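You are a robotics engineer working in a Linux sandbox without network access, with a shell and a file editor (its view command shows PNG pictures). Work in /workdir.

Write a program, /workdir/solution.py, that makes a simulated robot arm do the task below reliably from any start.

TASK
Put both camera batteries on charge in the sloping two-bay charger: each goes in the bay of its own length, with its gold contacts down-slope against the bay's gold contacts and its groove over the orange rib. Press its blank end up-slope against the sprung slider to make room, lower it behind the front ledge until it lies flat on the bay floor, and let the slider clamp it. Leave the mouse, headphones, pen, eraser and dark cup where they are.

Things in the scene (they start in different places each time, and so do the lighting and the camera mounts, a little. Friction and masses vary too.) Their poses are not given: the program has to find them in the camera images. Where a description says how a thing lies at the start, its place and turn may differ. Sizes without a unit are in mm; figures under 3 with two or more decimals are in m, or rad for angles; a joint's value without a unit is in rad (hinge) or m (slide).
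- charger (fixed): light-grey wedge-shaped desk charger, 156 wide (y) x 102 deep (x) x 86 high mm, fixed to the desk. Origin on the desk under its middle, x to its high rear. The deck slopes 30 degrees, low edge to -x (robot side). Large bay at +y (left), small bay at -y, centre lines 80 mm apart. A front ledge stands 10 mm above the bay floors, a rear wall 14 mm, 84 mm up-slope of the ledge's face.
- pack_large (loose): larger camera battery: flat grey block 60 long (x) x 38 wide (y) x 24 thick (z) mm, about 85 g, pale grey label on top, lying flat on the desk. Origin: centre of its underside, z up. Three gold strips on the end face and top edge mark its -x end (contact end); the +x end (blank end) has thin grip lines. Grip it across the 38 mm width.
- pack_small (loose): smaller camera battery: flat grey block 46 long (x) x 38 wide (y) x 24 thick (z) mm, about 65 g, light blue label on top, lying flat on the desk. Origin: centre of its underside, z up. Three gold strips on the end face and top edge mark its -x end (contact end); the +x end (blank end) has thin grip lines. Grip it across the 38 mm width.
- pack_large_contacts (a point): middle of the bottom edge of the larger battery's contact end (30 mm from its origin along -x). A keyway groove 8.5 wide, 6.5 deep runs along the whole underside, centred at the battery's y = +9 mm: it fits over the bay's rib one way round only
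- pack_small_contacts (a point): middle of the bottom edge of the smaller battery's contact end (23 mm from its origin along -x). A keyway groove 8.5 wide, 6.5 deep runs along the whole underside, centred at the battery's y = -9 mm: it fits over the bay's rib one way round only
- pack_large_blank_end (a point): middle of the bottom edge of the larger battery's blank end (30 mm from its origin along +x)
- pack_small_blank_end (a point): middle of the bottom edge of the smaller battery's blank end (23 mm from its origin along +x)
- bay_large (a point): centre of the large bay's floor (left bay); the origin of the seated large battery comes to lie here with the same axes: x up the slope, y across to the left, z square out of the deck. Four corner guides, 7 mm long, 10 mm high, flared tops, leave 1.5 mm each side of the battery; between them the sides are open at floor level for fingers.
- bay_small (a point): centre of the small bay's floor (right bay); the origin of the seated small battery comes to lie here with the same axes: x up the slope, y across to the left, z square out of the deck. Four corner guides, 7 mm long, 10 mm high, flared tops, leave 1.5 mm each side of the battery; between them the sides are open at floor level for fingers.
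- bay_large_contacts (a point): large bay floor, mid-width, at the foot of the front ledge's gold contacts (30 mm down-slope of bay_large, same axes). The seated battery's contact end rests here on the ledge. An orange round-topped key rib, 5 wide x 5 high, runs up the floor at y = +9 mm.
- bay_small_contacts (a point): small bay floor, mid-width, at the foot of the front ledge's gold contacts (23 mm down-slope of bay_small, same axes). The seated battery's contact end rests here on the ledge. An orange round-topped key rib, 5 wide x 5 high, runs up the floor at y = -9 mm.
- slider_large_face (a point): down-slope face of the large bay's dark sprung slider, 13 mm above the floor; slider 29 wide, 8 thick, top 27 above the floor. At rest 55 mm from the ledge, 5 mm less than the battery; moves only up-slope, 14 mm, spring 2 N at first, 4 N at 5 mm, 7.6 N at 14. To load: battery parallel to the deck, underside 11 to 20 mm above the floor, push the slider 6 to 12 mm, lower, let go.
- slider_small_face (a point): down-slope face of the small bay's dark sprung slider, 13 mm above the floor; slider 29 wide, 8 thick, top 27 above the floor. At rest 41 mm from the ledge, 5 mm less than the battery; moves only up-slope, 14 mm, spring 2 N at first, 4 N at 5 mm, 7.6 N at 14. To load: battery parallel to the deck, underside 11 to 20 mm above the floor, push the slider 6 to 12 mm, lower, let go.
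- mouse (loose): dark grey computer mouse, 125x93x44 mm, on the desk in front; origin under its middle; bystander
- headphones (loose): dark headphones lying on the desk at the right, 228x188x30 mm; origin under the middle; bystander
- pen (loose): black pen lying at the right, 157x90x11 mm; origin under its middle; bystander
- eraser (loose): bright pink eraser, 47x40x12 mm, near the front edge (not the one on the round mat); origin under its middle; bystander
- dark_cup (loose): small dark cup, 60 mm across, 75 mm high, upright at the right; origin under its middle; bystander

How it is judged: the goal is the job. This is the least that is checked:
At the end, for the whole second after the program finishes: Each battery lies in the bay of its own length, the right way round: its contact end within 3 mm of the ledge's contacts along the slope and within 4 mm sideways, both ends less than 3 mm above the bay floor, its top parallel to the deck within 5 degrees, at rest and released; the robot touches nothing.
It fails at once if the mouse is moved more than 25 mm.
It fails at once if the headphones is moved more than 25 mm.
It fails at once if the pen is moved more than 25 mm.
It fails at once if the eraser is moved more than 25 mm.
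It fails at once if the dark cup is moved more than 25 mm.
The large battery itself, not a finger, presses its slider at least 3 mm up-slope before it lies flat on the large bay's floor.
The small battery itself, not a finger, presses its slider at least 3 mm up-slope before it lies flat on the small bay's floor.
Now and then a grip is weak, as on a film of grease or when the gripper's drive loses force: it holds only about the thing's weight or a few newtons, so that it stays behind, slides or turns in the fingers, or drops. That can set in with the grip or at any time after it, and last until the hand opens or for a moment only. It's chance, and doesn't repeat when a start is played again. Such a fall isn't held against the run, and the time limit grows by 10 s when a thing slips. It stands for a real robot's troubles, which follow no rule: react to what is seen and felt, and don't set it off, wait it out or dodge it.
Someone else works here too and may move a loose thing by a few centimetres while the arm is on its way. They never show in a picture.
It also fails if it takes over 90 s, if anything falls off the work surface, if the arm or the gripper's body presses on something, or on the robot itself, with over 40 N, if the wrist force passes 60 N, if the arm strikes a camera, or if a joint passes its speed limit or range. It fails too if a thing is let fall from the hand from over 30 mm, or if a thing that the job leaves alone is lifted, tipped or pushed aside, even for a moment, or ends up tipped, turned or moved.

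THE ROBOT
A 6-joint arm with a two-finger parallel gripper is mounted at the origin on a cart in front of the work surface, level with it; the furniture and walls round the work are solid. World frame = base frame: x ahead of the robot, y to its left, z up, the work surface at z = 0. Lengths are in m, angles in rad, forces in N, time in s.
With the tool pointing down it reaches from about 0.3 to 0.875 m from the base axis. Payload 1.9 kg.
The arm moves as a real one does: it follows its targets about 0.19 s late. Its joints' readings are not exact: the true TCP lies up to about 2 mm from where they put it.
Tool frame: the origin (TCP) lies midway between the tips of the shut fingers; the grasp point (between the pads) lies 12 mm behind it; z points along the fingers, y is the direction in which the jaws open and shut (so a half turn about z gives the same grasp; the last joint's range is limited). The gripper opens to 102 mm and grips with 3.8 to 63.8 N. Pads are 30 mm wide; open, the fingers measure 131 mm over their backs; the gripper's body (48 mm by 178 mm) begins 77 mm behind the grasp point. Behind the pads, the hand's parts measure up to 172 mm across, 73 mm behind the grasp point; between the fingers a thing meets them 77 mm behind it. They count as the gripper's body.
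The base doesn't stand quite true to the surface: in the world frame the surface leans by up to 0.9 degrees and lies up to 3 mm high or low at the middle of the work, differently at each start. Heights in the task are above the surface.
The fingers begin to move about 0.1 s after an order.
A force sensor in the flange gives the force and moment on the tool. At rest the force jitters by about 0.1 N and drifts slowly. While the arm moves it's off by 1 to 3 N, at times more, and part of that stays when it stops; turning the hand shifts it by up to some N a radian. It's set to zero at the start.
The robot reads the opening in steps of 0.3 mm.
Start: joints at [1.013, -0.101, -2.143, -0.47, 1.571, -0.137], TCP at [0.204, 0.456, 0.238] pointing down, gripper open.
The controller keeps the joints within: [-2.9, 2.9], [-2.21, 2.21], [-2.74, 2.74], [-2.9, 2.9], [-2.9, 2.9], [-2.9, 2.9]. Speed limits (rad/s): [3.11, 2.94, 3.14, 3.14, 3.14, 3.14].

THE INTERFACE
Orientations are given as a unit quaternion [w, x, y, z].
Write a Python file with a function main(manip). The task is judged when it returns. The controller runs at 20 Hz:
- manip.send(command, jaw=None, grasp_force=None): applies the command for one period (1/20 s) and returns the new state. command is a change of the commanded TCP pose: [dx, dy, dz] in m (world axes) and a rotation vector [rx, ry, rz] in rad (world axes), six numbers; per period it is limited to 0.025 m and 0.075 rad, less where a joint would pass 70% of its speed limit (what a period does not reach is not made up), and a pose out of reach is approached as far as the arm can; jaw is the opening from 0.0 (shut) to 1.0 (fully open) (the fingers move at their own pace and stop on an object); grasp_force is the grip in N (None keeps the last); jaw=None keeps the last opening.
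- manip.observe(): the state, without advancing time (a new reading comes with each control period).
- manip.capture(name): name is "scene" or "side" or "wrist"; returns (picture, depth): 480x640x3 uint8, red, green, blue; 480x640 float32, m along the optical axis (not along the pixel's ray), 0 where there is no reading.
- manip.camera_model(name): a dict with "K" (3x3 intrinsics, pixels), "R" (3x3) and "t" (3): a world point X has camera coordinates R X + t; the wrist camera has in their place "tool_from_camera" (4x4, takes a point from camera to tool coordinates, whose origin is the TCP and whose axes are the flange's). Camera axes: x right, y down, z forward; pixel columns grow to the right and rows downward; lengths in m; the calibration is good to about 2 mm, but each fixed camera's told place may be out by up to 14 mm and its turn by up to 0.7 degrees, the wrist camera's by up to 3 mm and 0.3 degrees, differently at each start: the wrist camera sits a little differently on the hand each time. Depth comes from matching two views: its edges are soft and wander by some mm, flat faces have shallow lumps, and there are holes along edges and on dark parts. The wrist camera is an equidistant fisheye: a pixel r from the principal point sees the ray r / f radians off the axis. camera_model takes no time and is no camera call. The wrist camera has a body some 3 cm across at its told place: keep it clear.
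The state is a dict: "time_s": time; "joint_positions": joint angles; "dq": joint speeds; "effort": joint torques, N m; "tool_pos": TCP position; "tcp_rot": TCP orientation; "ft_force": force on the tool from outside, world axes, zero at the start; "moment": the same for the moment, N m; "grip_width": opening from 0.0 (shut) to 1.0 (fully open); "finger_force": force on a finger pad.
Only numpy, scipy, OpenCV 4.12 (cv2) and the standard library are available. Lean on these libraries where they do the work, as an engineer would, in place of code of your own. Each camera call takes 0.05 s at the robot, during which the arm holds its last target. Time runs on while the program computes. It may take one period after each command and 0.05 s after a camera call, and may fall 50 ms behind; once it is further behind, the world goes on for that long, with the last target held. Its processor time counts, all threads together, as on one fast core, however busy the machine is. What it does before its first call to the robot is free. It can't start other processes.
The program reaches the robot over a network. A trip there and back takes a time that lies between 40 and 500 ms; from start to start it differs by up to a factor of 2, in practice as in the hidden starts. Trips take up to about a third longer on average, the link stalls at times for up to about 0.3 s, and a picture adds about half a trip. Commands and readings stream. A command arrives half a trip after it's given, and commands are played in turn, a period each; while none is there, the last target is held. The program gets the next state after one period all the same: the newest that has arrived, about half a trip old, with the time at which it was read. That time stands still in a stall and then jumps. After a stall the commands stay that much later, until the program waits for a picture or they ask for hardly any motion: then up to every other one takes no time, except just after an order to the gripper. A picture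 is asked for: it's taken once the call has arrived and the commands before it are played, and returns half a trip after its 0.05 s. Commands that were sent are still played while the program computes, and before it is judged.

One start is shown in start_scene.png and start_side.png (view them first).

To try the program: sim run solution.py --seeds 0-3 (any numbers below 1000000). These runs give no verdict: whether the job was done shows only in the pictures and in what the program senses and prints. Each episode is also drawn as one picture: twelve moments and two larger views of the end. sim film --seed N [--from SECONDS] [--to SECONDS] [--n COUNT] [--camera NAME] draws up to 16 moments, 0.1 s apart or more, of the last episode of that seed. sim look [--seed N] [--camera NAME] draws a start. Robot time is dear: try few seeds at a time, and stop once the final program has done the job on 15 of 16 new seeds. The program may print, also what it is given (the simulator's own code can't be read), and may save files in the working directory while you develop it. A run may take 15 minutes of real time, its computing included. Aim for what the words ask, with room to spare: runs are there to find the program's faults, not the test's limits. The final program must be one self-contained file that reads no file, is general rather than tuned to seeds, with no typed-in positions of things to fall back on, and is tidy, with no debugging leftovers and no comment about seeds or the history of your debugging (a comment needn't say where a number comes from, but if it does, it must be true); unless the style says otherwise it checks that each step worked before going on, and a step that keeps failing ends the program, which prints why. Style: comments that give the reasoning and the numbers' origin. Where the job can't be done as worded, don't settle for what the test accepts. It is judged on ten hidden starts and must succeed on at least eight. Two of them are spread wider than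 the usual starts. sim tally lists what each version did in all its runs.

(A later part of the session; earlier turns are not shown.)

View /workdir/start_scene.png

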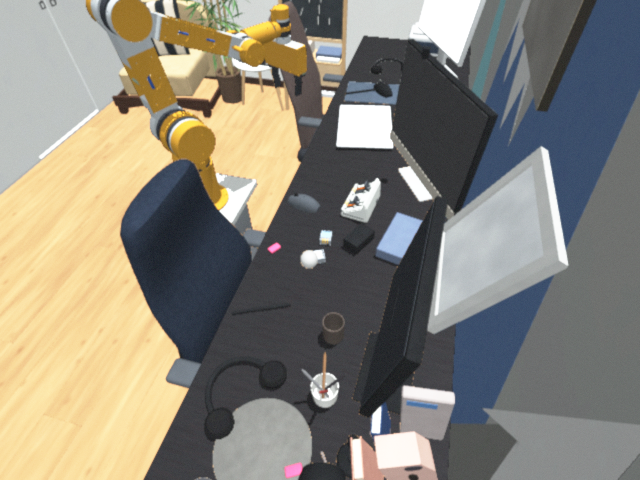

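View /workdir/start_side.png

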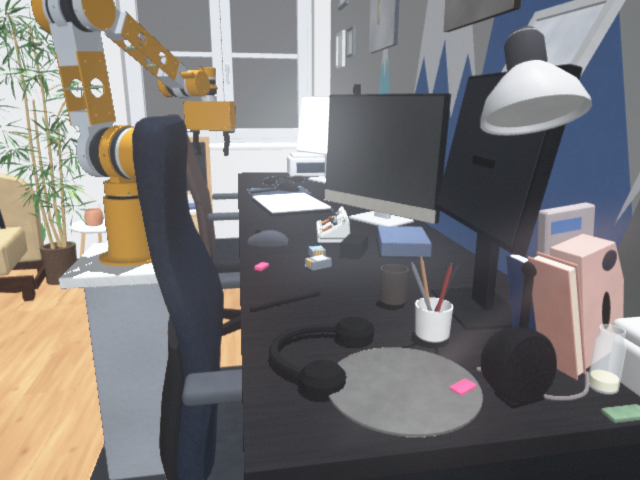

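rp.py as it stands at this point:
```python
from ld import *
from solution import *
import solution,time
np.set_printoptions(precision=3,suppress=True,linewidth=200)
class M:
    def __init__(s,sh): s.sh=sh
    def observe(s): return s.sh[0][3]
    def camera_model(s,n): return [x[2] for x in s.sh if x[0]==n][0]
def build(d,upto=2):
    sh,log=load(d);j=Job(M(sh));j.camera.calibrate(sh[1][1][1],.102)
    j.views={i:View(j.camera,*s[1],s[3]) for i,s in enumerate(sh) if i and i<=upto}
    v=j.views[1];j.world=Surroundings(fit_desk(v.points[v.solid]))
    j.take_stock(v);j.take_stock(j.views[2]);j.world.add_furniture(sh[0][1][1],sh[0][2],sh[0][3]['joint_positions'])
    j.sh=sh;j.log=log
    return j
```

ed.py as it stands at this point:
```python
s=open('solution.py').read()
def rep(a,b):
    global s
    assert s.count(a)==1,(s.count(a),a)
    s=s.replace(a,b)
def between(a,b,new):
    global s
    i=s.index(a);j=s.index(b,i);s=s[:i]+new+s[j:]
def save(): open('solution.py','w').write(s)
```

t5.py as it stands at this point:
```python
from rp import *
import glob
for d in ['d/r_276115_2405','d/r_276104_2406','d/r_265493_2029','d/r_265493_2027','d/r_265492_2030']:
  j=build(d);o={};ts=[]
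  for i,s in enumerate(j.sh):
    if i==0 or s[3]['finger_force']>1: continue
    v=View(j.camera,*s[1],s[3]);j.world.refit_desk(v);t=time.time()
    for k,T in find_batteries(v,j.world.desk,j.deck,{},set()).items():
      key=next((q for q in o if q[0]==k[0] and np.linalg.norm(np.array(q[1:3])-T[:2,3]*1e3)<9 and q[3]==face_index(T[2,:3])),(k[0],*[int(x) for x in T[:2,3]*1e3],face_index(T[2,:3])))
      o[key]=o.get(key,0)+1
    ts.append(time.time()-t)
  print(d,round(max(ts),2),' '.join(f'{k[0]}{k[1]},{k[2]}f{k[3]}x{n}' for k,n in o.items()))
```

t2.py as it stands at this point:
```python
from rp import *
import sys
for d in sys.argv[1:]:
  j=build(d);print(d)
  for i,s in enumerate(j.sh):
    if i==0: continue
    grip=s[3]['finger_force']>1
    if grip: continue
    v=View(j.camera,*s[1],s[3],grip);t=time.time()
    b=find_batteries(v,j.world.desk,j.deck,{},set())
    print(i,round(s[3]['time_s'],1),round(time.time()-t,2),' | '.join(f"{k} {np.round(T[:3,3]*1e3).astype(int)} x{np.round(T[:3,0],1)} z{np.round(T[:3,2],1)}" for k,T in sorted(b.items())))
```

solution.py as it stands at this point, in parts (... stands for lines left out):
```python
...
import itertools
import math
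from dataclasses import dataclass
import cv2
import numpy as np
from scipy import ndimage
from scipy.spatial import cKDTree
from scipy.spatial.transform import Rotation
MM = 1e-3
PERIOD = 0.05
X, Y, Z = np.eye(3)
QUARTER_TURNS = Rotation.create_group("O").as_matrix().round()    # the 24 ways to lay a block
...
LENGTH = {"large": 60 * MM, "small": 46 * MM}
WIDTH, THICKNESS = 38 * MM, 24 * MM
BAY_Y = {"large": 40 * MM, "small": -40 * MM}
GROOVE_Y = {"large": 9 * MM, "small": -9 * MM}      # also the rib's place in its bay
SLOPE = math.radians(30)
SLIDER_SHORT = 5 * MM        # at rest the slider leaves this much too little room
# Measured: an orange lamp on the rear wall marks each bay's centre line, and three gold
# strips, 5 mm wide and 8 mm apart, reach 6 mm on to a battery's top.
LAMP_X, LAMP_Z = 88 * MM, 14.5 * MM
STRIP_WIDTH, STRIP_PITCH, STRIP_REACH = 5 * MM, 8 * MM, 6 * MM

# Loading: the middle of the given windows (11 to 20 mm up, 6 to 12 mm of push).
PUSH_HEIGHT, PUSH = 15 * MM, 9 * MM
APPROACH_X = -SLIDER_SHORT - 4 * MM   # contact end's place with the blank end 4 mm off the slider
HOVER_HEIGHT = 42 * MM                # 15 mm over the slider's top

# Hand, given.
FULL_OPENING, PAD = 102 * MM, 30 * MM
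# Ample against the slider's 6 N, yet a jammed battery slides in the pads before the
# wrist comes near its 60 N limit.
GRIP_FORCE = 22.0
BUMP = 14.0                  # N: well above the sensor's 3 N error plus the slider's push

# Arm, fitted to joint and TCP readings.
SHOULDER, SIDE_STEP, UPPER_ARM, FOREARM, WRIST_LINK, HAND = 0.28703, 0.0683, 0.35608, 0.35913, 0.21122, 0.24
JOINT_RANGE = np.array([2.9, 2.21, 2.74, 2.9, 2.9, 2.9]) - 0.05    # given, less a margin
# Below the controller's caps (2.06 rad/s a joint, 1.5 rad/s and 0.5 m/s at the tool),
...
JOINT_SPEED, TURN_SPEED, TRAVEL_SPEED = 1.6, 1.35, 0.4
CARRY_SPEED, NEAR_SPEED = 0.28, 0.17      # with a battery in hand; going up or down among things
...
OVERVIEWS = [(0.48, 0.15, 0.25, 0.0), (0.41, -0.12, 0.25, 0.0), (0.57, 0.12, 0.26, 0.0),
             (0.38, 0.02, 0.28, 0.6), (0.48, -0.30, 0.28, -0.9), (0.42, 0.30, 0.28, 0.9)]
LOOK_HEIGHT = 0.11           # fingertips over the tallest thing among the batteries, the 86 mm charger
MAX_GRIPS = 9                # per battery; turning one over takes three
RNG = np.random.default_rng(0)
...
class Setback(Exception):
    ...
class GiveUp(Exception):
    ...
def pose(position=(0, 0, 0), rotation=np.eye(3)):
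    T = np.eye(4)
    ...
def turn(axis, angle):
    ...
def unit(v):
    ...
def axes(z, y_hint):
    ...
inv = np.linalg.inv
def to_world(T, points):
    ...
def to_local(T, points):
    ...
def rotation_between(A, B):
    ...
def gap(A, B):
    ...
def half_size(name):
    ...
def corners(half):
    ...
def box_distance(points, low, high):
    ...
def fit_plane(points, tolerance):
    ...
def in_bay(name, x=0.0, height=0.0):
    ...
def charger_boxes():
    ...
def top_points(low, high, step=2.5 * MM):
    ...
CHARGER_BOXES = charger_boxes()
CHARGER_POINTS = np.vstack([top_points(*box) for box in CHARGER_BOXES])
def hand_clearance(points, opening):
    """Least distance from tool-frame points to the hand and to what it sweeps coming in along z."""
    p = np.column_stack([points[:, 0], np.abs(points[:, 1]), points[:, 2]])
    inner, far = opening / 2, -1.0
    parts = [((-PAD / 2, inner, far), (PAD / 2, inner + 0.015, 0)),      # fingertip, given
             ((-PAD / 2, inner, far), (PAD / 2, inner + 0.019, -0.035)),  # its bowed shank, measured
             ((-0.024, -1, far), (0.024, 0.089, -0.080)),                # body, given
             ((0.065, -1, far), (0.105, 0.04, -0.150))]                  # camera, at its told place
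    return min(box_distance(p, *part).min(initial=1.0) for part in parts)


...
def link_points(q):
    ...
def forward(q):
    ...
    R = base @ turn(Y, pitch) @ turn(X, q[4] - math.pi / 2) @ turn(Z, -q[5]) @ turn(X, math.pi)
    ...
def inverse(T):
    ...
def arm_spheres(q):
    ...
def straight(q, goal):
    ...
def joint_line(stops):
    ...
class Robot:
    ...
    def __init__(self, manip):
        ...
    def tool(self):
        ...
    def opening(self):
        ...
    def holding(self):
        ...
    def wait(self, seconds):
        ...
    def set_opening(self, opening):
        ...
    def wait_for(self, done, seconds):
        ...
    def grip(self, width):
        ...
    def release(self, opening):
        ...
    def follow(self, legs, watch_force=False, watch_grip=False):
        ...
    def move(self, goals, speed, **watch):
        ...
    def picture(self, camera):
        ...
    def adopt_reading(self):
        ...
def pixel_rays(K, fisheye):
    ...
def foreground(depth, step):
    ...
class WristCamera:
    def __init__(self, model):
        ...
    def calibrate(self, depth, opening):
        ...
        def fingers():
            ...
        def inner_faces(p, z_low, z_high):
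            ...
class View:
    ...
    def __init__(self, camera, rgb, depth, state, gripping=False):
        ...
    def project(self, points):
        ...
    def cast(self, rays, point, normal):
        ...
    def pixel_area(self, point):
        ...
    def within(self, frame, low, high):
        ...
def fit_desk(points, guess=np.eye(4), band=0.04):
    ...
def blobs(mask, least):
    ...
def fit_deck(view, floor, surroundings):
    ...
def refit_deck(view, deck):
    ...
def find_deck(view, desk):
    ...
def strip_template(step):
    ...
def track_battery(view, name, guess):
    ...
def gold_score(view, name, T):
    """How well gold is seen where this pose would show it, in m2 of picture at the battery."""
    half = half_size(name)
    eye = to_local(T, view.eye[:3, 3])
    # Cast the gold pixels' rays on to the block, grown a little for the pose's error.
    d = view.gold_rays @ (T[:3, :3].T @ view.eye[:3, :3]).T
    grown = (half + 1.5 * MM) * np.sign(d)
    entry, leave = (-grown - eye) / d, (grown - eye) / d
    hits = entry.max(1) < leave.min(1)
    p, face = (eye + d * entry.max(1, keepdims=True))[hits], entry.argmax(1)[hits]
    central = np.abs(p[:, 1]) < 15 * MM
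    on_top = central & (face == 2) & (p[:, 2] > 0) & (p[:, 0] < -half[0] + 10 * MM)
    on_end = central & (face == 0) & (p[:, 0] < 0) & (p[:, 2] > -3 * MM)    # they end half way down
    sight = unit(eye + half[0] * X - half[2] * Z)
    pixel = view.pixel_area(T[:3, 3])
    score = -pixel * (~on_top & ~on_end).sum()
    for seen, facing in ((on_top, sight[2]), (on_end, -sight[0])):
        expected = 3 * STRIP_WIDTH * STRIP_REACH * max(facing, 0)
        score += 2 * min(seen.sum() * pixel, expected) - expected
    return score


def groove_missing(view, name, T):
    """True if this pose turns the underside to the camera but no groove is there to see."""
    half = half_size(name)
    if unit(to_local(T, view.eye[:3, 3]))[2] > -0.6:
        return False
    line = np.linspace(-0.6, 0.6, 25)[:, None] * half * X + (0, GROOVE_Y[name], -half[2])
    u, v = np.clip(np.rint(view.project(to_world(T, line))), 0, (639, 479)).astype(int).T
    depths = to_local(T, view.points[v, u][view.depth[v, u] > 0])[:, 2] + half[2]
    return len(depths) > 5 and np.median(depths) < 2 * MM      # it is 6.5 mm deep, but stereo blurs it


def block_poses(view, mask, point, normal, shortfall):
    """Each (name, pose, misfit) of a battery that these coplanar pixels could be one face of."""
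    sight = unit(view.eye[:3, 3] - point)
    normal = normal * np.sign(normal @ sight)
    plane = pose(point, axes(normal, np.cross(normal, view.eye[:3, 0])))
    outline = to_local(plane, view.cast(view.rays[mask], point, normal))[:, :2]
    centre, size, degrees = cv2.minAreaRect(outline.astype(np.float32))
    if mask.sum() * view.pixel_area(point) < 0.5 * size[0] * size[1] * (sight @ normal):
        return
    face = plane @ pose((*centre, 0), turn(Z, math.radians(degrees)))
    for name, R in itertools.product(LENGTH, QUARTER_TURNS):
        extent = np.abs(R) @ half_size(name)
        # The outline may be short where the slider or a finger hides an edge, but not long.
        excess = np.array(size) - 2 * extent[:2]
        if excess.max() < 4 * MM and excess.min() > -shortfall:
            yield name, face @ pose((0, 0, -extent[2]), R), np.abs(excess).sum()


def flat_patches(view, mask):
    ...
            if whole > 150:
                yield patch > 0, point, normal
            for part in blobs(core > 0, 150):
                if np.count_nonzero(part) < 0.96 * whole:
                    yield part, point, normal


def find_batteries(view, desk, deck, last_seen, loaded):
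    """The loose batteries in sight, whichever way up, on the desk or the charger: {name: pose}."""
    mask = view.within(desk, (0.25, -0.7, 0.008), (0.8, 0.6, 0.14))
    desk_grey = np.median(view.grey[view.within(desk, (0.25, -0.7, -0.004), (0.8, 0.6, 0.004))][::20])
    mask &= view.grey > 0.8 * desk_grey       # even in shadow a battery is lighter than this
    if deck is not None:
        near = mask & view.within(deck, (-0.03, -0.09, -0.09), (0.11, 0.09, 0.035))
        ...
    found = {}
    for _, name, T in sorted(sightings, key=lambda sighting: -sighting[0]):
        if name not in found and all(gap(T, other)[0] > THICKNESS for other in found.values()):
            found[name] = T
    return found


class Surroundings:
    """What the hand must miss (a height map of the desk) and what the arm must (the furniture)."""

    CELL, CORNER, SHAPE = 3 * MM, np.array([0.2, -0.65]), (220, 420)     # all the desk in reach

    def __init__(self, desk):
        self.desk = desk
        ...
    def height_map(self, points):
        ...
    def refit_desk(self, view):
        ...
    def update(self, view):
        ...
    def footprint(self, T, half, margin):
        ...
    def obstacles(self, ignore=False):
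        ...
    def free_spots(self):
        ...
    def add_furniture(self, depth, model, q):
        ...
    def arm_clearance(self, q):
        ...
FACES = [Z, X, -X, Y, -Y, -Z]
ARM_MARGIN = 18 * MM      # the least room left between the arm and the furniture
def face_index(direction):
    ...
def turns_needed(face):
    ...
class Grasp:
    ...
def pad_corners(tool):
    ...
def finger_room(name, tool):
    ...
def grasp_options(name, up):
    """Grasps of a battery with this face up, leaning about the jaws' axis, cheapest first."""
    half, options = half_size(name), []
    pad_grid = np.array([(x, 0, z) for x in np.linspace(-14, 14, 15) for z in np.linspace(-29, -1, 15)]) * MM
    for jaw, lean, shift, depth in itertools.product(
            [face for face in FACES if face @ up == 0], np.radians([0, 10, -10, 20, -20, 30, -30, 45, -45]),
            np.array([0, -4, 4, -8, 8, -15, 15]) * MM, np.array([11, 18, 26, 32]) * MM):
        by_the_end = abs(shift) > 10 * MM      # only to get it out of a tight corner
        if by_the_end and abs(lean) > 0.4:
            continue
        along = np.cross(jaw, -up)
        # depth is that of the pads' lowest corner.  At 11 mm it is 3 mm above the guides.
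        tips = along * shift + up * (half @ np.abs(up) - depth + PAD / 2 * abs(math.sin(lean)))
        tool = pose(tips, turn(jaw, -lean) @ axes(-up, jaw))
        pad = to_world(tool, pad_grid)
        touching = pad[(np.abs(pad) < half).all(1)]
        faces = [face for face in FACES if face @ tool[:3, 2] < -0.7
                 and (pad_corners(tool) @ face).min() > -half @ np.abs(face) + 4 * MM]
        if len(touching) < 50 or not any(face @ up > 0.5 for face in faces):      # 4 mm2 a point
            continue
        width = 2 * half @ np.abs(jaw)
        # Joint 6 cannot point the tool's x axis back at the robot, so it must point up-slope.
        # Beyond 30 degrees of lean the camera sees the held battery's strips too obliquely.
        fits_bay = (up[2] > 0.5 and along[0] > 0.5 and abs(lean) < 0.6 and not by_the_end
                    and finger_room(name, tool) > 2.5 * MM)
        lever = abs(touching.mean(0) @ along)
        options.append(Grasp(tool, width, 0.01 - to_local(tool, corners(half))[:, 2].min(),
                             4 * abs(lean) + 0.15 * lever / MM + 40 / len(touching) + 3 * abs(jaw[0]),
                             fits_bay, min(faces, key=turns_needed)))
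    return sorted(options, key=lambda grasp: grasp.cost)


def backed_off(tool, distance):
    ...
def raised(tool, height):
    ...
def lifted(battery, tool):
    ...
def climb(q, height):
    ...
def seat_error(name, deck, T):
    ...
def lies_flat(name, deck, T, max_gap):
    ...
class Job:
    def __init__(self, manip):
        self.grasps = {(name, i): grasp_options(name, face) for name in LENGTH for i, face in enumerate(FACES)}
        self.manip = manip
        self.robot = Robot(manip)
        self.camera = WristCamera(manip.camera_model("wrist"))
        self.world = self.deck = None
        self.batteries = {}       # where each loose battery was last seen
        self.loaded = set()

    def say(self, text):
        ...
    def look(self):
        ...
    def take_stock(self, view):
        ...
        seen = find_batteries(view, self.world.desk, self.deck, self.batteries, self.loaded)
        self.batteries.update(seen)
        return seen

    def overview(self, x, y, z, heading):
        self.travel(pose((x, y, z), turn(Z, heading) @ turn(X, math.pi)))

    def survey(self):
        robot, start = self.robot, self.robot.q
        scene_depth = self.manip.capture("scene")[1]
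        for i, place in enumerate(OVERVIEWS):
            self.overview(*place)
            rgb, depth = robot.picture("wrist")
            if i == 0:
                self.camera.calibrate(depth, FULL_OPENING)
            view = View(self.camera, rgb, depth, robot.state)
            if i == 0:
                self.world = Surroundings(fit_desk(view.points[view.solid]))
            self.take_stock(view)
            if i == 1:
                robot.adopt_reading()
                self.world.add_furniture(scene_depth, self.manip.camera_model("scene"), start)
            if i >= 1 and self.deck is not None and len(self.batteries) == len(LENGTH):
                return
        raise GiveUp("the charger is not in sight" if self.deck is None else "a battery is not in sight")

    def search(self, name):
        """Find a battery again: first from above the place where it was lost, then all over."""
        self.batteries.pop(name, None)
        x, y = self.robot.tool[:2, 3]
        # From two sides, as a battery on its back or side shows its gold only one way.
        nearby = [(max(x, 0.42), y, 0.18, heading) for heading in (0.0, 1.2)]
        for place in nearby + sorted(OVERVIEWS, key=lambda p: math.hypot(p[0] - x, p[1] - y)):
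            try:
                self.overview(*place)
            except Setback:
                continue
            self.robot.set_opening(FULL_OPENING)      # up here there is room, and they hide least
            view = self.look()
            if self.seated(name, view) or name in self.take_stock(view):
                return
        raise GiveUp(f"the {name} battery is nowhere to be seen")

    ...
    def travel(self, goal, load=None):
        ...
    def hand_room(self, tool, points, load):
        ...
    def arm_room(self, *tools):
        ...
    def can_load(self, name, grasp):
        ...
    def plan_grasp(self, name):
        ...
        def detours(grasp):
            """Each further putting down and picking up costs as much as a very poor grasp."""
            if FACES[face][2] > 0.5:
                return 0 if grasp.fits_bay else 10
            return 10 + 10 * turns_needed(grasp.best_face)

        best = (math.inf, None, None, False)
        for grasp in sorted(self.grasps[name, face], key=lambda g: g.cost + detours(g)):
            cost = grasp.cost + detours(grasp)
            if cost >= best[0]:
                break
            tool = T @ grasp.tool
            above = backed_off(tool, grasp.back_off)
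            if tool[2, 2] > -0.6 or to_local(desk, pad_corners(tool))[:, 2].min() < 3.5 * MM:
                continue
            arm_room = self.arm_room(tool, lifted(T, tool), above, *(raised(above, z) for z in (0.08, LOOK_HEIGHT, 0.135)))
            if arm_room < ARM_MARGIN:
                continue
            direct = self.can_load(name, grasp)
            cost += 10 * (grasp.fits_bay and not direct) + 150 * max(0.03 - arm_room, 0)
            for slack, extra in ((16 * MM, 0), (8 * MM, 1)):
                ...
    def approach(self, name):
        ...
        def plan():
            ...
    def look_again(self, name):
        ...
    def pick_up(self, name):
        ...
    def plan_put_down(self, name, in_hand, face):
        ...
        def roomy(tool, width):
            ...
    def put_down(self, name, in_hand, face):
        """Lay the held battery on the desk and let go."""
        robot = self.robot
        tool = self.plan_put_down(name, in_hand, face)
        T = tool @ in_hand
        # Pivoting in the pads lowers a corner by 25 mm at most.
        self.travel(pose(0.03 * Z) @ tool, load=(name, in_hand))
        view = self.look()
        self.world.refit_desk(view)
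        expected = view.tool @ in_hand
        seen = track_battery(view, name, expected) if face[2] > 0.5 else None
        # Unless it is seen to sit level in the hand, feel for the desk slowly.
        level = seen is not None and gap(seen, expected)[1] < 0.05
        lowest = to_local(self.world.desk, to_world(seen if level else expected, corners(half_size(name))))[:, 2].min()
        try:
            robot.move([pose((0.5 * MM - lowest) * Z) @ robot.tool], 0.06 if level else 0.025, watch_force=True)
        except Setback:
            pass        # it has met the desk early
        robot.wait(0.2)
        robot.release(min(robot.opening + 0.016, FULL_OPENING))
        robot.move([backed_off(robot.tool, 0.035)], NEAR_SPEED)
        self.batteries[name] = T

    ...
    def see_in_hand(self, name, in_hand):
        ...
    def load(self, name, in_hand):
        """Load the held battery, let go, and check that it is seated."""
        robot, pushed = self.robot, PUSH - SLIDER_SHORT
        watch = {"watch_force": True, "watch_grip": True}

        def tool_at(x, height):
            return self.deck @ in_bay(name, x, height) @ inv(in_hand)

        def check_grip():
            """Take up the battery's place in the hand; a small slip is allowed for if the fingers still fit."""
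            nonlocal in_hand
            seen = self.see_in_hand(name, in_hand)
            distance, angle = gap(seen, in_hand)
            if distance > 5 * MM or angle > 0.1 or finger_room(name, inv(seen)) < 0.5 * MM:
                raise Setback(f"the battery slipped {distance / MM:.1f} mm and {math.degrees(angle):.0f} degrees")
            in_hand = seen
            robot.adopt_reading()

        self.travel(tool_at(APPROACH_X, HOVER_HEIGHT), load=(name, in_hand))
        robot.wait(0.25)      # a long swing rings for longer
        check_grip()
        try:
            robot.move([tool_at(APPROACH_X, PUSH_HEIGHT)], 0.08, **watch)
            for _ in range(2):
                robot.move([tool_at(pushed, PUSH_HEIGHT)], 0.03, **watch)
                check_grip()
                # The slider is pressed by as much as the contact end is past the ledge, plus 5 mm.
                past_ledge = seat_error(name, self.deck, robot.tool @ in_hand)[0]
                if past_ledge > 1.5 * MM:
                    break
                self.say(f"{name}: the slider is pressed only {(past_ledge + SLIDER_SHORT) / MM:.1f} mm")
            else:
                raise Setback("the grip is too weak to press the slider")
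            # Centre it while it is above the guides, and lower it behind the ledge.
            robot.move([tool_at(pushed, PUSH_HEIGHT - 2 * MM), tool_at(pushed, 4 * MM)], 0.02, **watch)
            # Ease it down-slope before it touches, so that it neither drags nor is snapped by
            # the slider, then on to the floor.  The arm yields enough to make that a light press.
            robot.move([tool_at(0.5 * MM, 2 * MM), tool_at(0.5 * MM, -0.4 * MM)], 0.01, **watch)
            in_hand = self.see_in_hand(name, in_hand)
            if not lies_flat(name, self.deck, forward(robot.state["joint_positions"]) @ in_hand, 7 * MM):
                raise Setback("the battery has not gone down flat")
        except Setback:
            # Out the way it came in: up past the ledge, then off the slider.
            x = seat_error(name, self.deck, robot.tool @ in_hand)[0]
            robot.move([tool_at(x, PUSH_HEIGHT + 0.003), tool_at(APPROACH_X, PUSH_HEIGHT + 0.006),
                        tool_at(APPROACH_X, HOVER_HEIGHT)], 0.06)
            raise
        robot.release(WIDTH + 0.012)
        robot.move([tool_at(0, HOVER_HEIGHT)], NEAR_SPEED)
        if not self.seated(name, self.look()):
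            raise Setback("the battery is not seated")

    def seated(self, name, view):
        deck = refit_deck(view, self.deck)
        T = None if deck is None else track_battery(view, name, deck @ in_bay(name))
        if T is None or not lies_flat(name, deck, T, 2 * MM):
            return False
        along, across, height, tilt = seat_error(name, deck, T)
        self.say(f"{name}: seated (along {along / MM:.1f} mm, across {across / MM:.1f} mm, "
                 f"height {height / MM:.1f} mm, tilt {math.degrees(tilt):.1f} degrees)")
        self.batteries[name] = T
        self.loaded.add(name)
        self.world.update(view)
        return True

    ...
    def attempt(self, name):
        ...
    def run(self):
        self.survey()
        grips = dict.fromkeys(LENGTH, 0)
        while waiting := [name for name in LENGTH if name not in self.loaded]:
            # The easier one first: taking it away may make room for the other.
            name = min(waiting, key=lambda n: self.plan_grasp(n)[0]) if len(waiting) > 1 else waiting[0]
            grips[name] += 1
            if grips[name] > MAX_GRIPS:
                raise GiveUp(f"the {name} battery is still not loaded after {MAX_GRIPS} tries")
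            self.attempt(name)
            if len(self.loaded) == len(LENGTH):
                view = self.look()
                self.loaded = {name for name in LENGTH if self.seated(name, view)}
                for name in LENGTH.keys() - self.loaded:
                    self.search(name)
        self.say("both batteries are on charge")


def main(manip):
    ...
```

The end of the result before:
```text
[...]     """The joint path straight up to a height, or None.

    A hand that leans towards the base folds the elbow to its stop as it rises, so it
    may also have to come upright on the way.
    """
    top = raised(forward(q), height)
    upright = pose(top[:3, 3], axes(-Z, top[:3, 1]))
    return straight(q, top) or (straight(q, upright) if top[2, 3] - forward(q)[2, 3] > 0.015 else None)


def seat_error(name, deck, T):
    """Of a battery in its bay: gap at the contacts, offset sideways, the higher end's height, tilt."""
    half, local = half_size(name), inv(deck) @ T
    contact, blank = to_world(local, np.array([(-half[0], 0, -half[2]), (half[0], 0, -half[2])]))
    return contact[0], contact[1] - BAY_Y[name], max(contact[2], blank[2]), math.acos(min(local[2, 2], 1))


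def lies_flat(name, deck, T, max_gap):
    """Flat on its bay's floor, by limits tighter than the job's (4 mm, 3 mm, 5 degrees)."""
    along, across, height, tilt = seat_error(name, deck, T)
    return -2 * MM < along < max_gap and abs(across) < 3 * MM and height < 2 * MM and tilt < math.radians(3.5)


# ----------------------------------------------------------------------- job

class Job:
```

```bash
cd /workdir; python3 - <<'E'
from rp import *
j=build('d/r_276115_2405')
for i,s in enumerate(j.sh):
    if i==0 or s[3]['finger_force']>1 or not 25<s[3]['time_s']<55: continue
    v=View(j.camera,*s[1],s[3]);j.world.refit_desk(v)
    for _ in range(6):
      b=find_batteries(v,j.world.desk,j.deck,{},set())
      if 'small' in b and b['small'][2,2]<0:
        print(i,b);im=s[1][0][...,::-1].copy();im[v.hand_fringe]//=2
        for p in v.project(to_world(b['small'],corners(half_size('small')))): cv2.circle(im,p.astype(int),1,(0,0,255),-1)
        cv2.imwrite('v.png',cv2.resize(im,None,fx=2,fy=2));break
E
```

View /workdir/v.png

```text
19 {'small': array([[ 0.974, -0.222,  0.043,  0.421],
       [-0.225, -0.973,  0.06 ,  0.36 ],
       [ 0.029, -0.068, -0.997,  0.018],
       [ 0.   ,  0.   ,  0.   ,  1.   ]])}
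```

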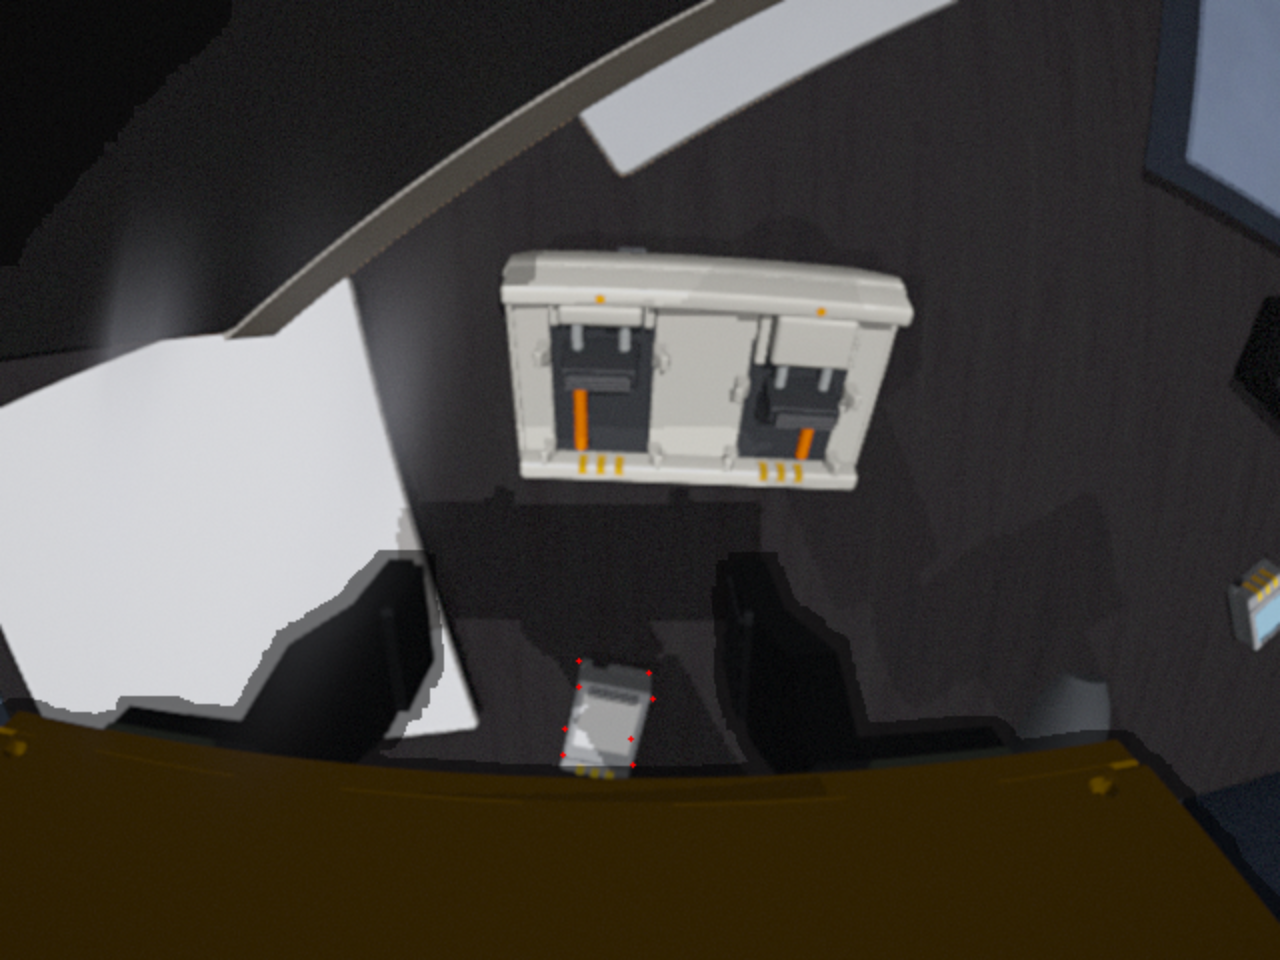

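```bash
cd /workdir; python3 - <<'E'
from ed import *
between("def groove_missing","def block_poses",'''def groove_missing(view, name, T):
    """True if this pose turns the underside to the camera but no groove is there to see."""
    half = half_size(name)
    if unit(to_local(T, view.eye[:3, 3]))[2] > -0.6:
        return False

    def level(y):
        line = np.linspace(-0.6, 0.6, 25)[:, None] * half * X + (0, y, -half[2])
        u, v = np.clip(np.rint(view.project(to_world(T, line))), 0, (639, 479)).astype(int).T
        return np.median(to_local(T, view.points[v, u])[:, 2])

    # The groove is 6.5 mm deep, but stereo depth blurs it.
    return level(GROOVE_Y[name]) - level(-GROOVE_Y[name]) < 2 * MM


''')
between("def find_batteries","class Surroundings",'''def loose_pixels(view, desk, deck, loaded):
    """Mask of the light things on the desk, less the charger and what is loaded; also the desk's grey."""
    desk_grey = np.median(view.grey[view.within(desk, (0.25, -0.7, -0.004), (0.8, 0.6, 0.004))][::20])
    # Even in shadow a battery is about as light as the dark desk, or lighter.
    mask = view.within(desk, (0.25, -0.7, 0.008), (0.8, 0.6, 0.14)) & (view.grey > 0.8 * desk_grey)
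    if deck is not None:
        near = mask & view.within(deck, (-0.03, -0.09, -0.09), (0.11, 0.09, 0.035))
        p = to_local(deck, view.points[near])[None]
        boxes = [*CHARGER_BOXES, *(in_bay(name)[:3, 3] + np.outer((-1, 1), half_size(name)) for name in loaded)]
        if p.size:
            mask[near] = ~np.any([cv2.inRange(p, low - 2.5 * MM, high + 2.5 * MM)[0] for low, high in boxes], axis=0)
    return mask, desk_grey


def in_full_view(view, T, half):
    """Whether a block is inside the picture and clear of the hand."""
    outline = view.project(to_world(T, corners(half))).astype(np.int32)
    covered = cv2.fillConvexPoly(np.zeros(view.depth.shape, np.uint8), cv2.convexHull(outline), 1) > 0
    return (outline > 0).all() and (outline < (639, 479)).all() and np.count_nonzero(covered & view.hand_fringe) < 10


def stands_alone(view, mask, T, half):
    """Whether a block is a thing by itself rather than a piece of something larger."""
    own, around = (np.count_nonzero(mask & view.within(T, -half - margin, half + margin)) for margin in (4 * MM, 20 * MM))
    return own > 0.8 * around


def find_batteries(view, desk, deck, last_seen, loaded):
    """The loose batteries in sight, whichever way up, on the desk or the charger: {name: pose}.

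    They are told apart by length, as glare wipes out the labels' colours.
    """
    mask, desk_grey = loose_pixels(view, desk, deck, loaded)
    sightings = []
    for patch, point, normal in flat_patches(view, mask):
        options = []
        at_charger = deck is not None and box_distance(to_local(deck, point), *CHARGER_BOXES[0]) < 0.06
        for name, T, misfit in block_poses(view, patch, point, normal, 18 * MM if at_charger else 10 * MM):
            distance, angle = gap(T, last_seen[name]) if name in last_seen else (0, math.inf)
            lowest = to_local(desk, to_world(T, corners(half_size(name))))[:, 2].min()
            # A battery rests on something, and between looks moves a few centimetres at most.
            resting = lowest > -5 * MM and (lowest < 5 * MM or at_charger)
            if resting and distance < 0.08 and name not in loaded and not groove_missing(view, name, T):
                gold = gold_score(view, name, T) / MM ** 2      # up to 90 a face
                unmoved = distance < 8 * MM and angle < 0.2
                options.append((gold - 3 * misfit / MM + 20 * unmoved, gold, unmoved, name, T))
        if not options:
            continue
        score, gold, unmoved, name, T = max(options, key=lambda option: option[0])
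        half = half_size(name)
        # Confirming a known pose takes little.  A new one must be in full view, as a partly hidden
        # face can pass for another; with no gold to vouch for it, it must also look like a light block.
        if unmoved:
            credible = True
        elif gold > 15:
            credible = in_full_view(view, T, half)
        else:
            credible = (np.median(view.grey[patch]) > 1.2 * desk_grey and (at_charger or np.abs(T[2, :3]).max() > 0.98)
                        and in_full_view(view, T, half + 6 * MM) and stands_alone(view, mask, T, half))
        if credible and T[:3, 2] @ normal > 0.9:      # a top, whose strips place it more exactly
            refined = track_battery(view, name, T)
            credible = unmoved or refined is not None
            T = T if refined is None else refined
        if credible:
            sightings.append((score, name, T))
    # Two faces of one battery may each be sighted: the better sighting takes the name and the place.
    found = {}
    for _, name, T in sorted(sightings, key=lambda sighting: -sighting[0]):
        if name not in found and all(gap(T, other)[0] > THICKNESS for other in found.values()):
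            found[name] = T
    return found


''')
rep('''        # From two sides, as a battery on its back or side shows its gold only one way.
        nearby = [(max(x, 0.42), y, 0.18, heading) for heading in (0.0, 1.2)]
''','''        # A little towards the robot, the way things slide off the deck, and with two
        # headings, as the hand hides part of each picture.
        nearby = [(max(x - 0.05, 0.41), y, 0.2, heading) for heading in (0.0, 1.2)]
''')
between('''        try:
            robot.move([pose((0.5 * MM - lowest)''','''        robot.wait(0.2)
        robot.release(min''','''        above = robot.tool
        try:
            robot.move([pose((0.5 * MM - lowest) * Z) @ above], 0.04 if level else 0.025, watch_force=True, watch_grip=True)
        except Setback:
            # Meeting the desk early is fine; shut fingers must not come down on a dropped battery.
            if not robot.holding():
                robot.move([above], NEAR_SPEED)
                raise
''')
rep('''            x = seat_error(name, self.deck, robot.tool @ in_hand)[0]
            robot.move([tool_at(x, PUSH_HEIGHT + 0.003), tool_at(APPROACH_X, PUSH_HEIGHT + 0.006),
                        tool_at(APPROACH_X, HOVER_HEIGHT)], 0.06)
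''','''            x, _, height, _ = seat_error(name, self.deck, robot.tool @ in_hand)
            height = max(height, PUSH_HEIGHT) + 4 * MM
            robot.move([tool_at(x, height), tool_at(APPROACH_X, height), tool_at(APPROACH_X, HOVER_HEIGHT)], 0.06)
''')
rep("PUSH_HEIGHT)], 0.08, **watch)","PUSH_HEIGHT)], 0.06, **watch)")
rep("# Loading: the middle of","# Loading: about the middle of")
rep('''# Ample against the slider's 6 N, yet a jammed battery slides in the pads before the
# wrist comes near its 60 N limit.
''','''# N: ample against the slider's 6 N, and no more, so that a jammed battery can slide in the pads.
''')
rep("# body, given\n","# body, given, plus 5 mm\n")
rep("        # Beyond 30 degrees of lean the camera sees the held battery's strips too obliquely.\n","        # The 45 degree leans are only for turning a battery over.\n")
rep("# they end half way down","# they end about half way down")
rep('''    def seated(self, name, view):
''','''    def seated(self, name, view):
        """Whether the picture shows a battery seated in its bay; if so it counts as loaded."""
''')
rep('''    def survey(self):
''','''    def survey(self):
        """Calibrate the wrist camera, then find the desk, the furniture, the charger and both batteries."""
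''')
rep('''        self.loaded = set()
''','''        self.loaded = set()       # those seen seated
''')
rep('''            if len(self.loaded) == len(LENGTH):
''','''            if len(self.loaded) == len(LENGTH):      # loading one must not have unseated the other
''')
rep('''        self.grasps = {(name, i)''','''        # Worked out before the first call to the robot, when the clock starts.
        self.grasps = {(name, i)''')
rep('''            direct = self.can_load(name, grasp)
''','''            direct = self.can_load(name, grasp)
            # Room short of 30 mm for the arm, or of 5 mm for the hand, adds to the cost.
''')
save()
E
python3 t5.py; python3 t2.py d/r_278396_2468 | grep -c 'small \[3'; awk 'length>125' solution.py; wc -l solution.py; python3 -m pyflakes solution.py 2>&1 | head -3
```

```text
d/r_276115_2405 0.17 s463,-74f0x5 l549,-255f0x7 l386,370f0x3 l412,363f0x4 l587,357f0x1 s577,278f0x2
d/r_276104_2406 0.53 l444,-260f0x5 s428,-32f0x4 s387,164f0x2 s360,139f4x3 l483,179f0x6 s370,216f4x3
d/r_265493_2029 0.29 l459,7f0x4 s440,-214f0x12 l512,134f4x1 l513,133f3x1 l585,92f4x1 l583,97f3x2 l560,23f3x6 s408,213f0x3 s501,234f0x1
d/r_265493_2027 0.52 s486,-20f0x4 l575,-332f0x4 s552,103f0x6 s477,203f1x1 l612,-238f0x5 l570,264f0x2 s416,143f1x2 s396,212f0x2 s551,186f0x2
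d/r_265492_2030 0.35 s447,-162f0x7 l486,-283f0x2 l466,-309f0x4 s570,81f0x6 s459,321f1x3 l558,375f0x2 s395,358f0x2 s542,297f0x2
18
        places = [in_bay(name, APPROACH_X, HOVER_HEIGHT + 0.005), in_bay(name, APPROACH_X, PUSH_HEIGHT), in_bay(name, 0, -0.004)]
1309 solution.py
```

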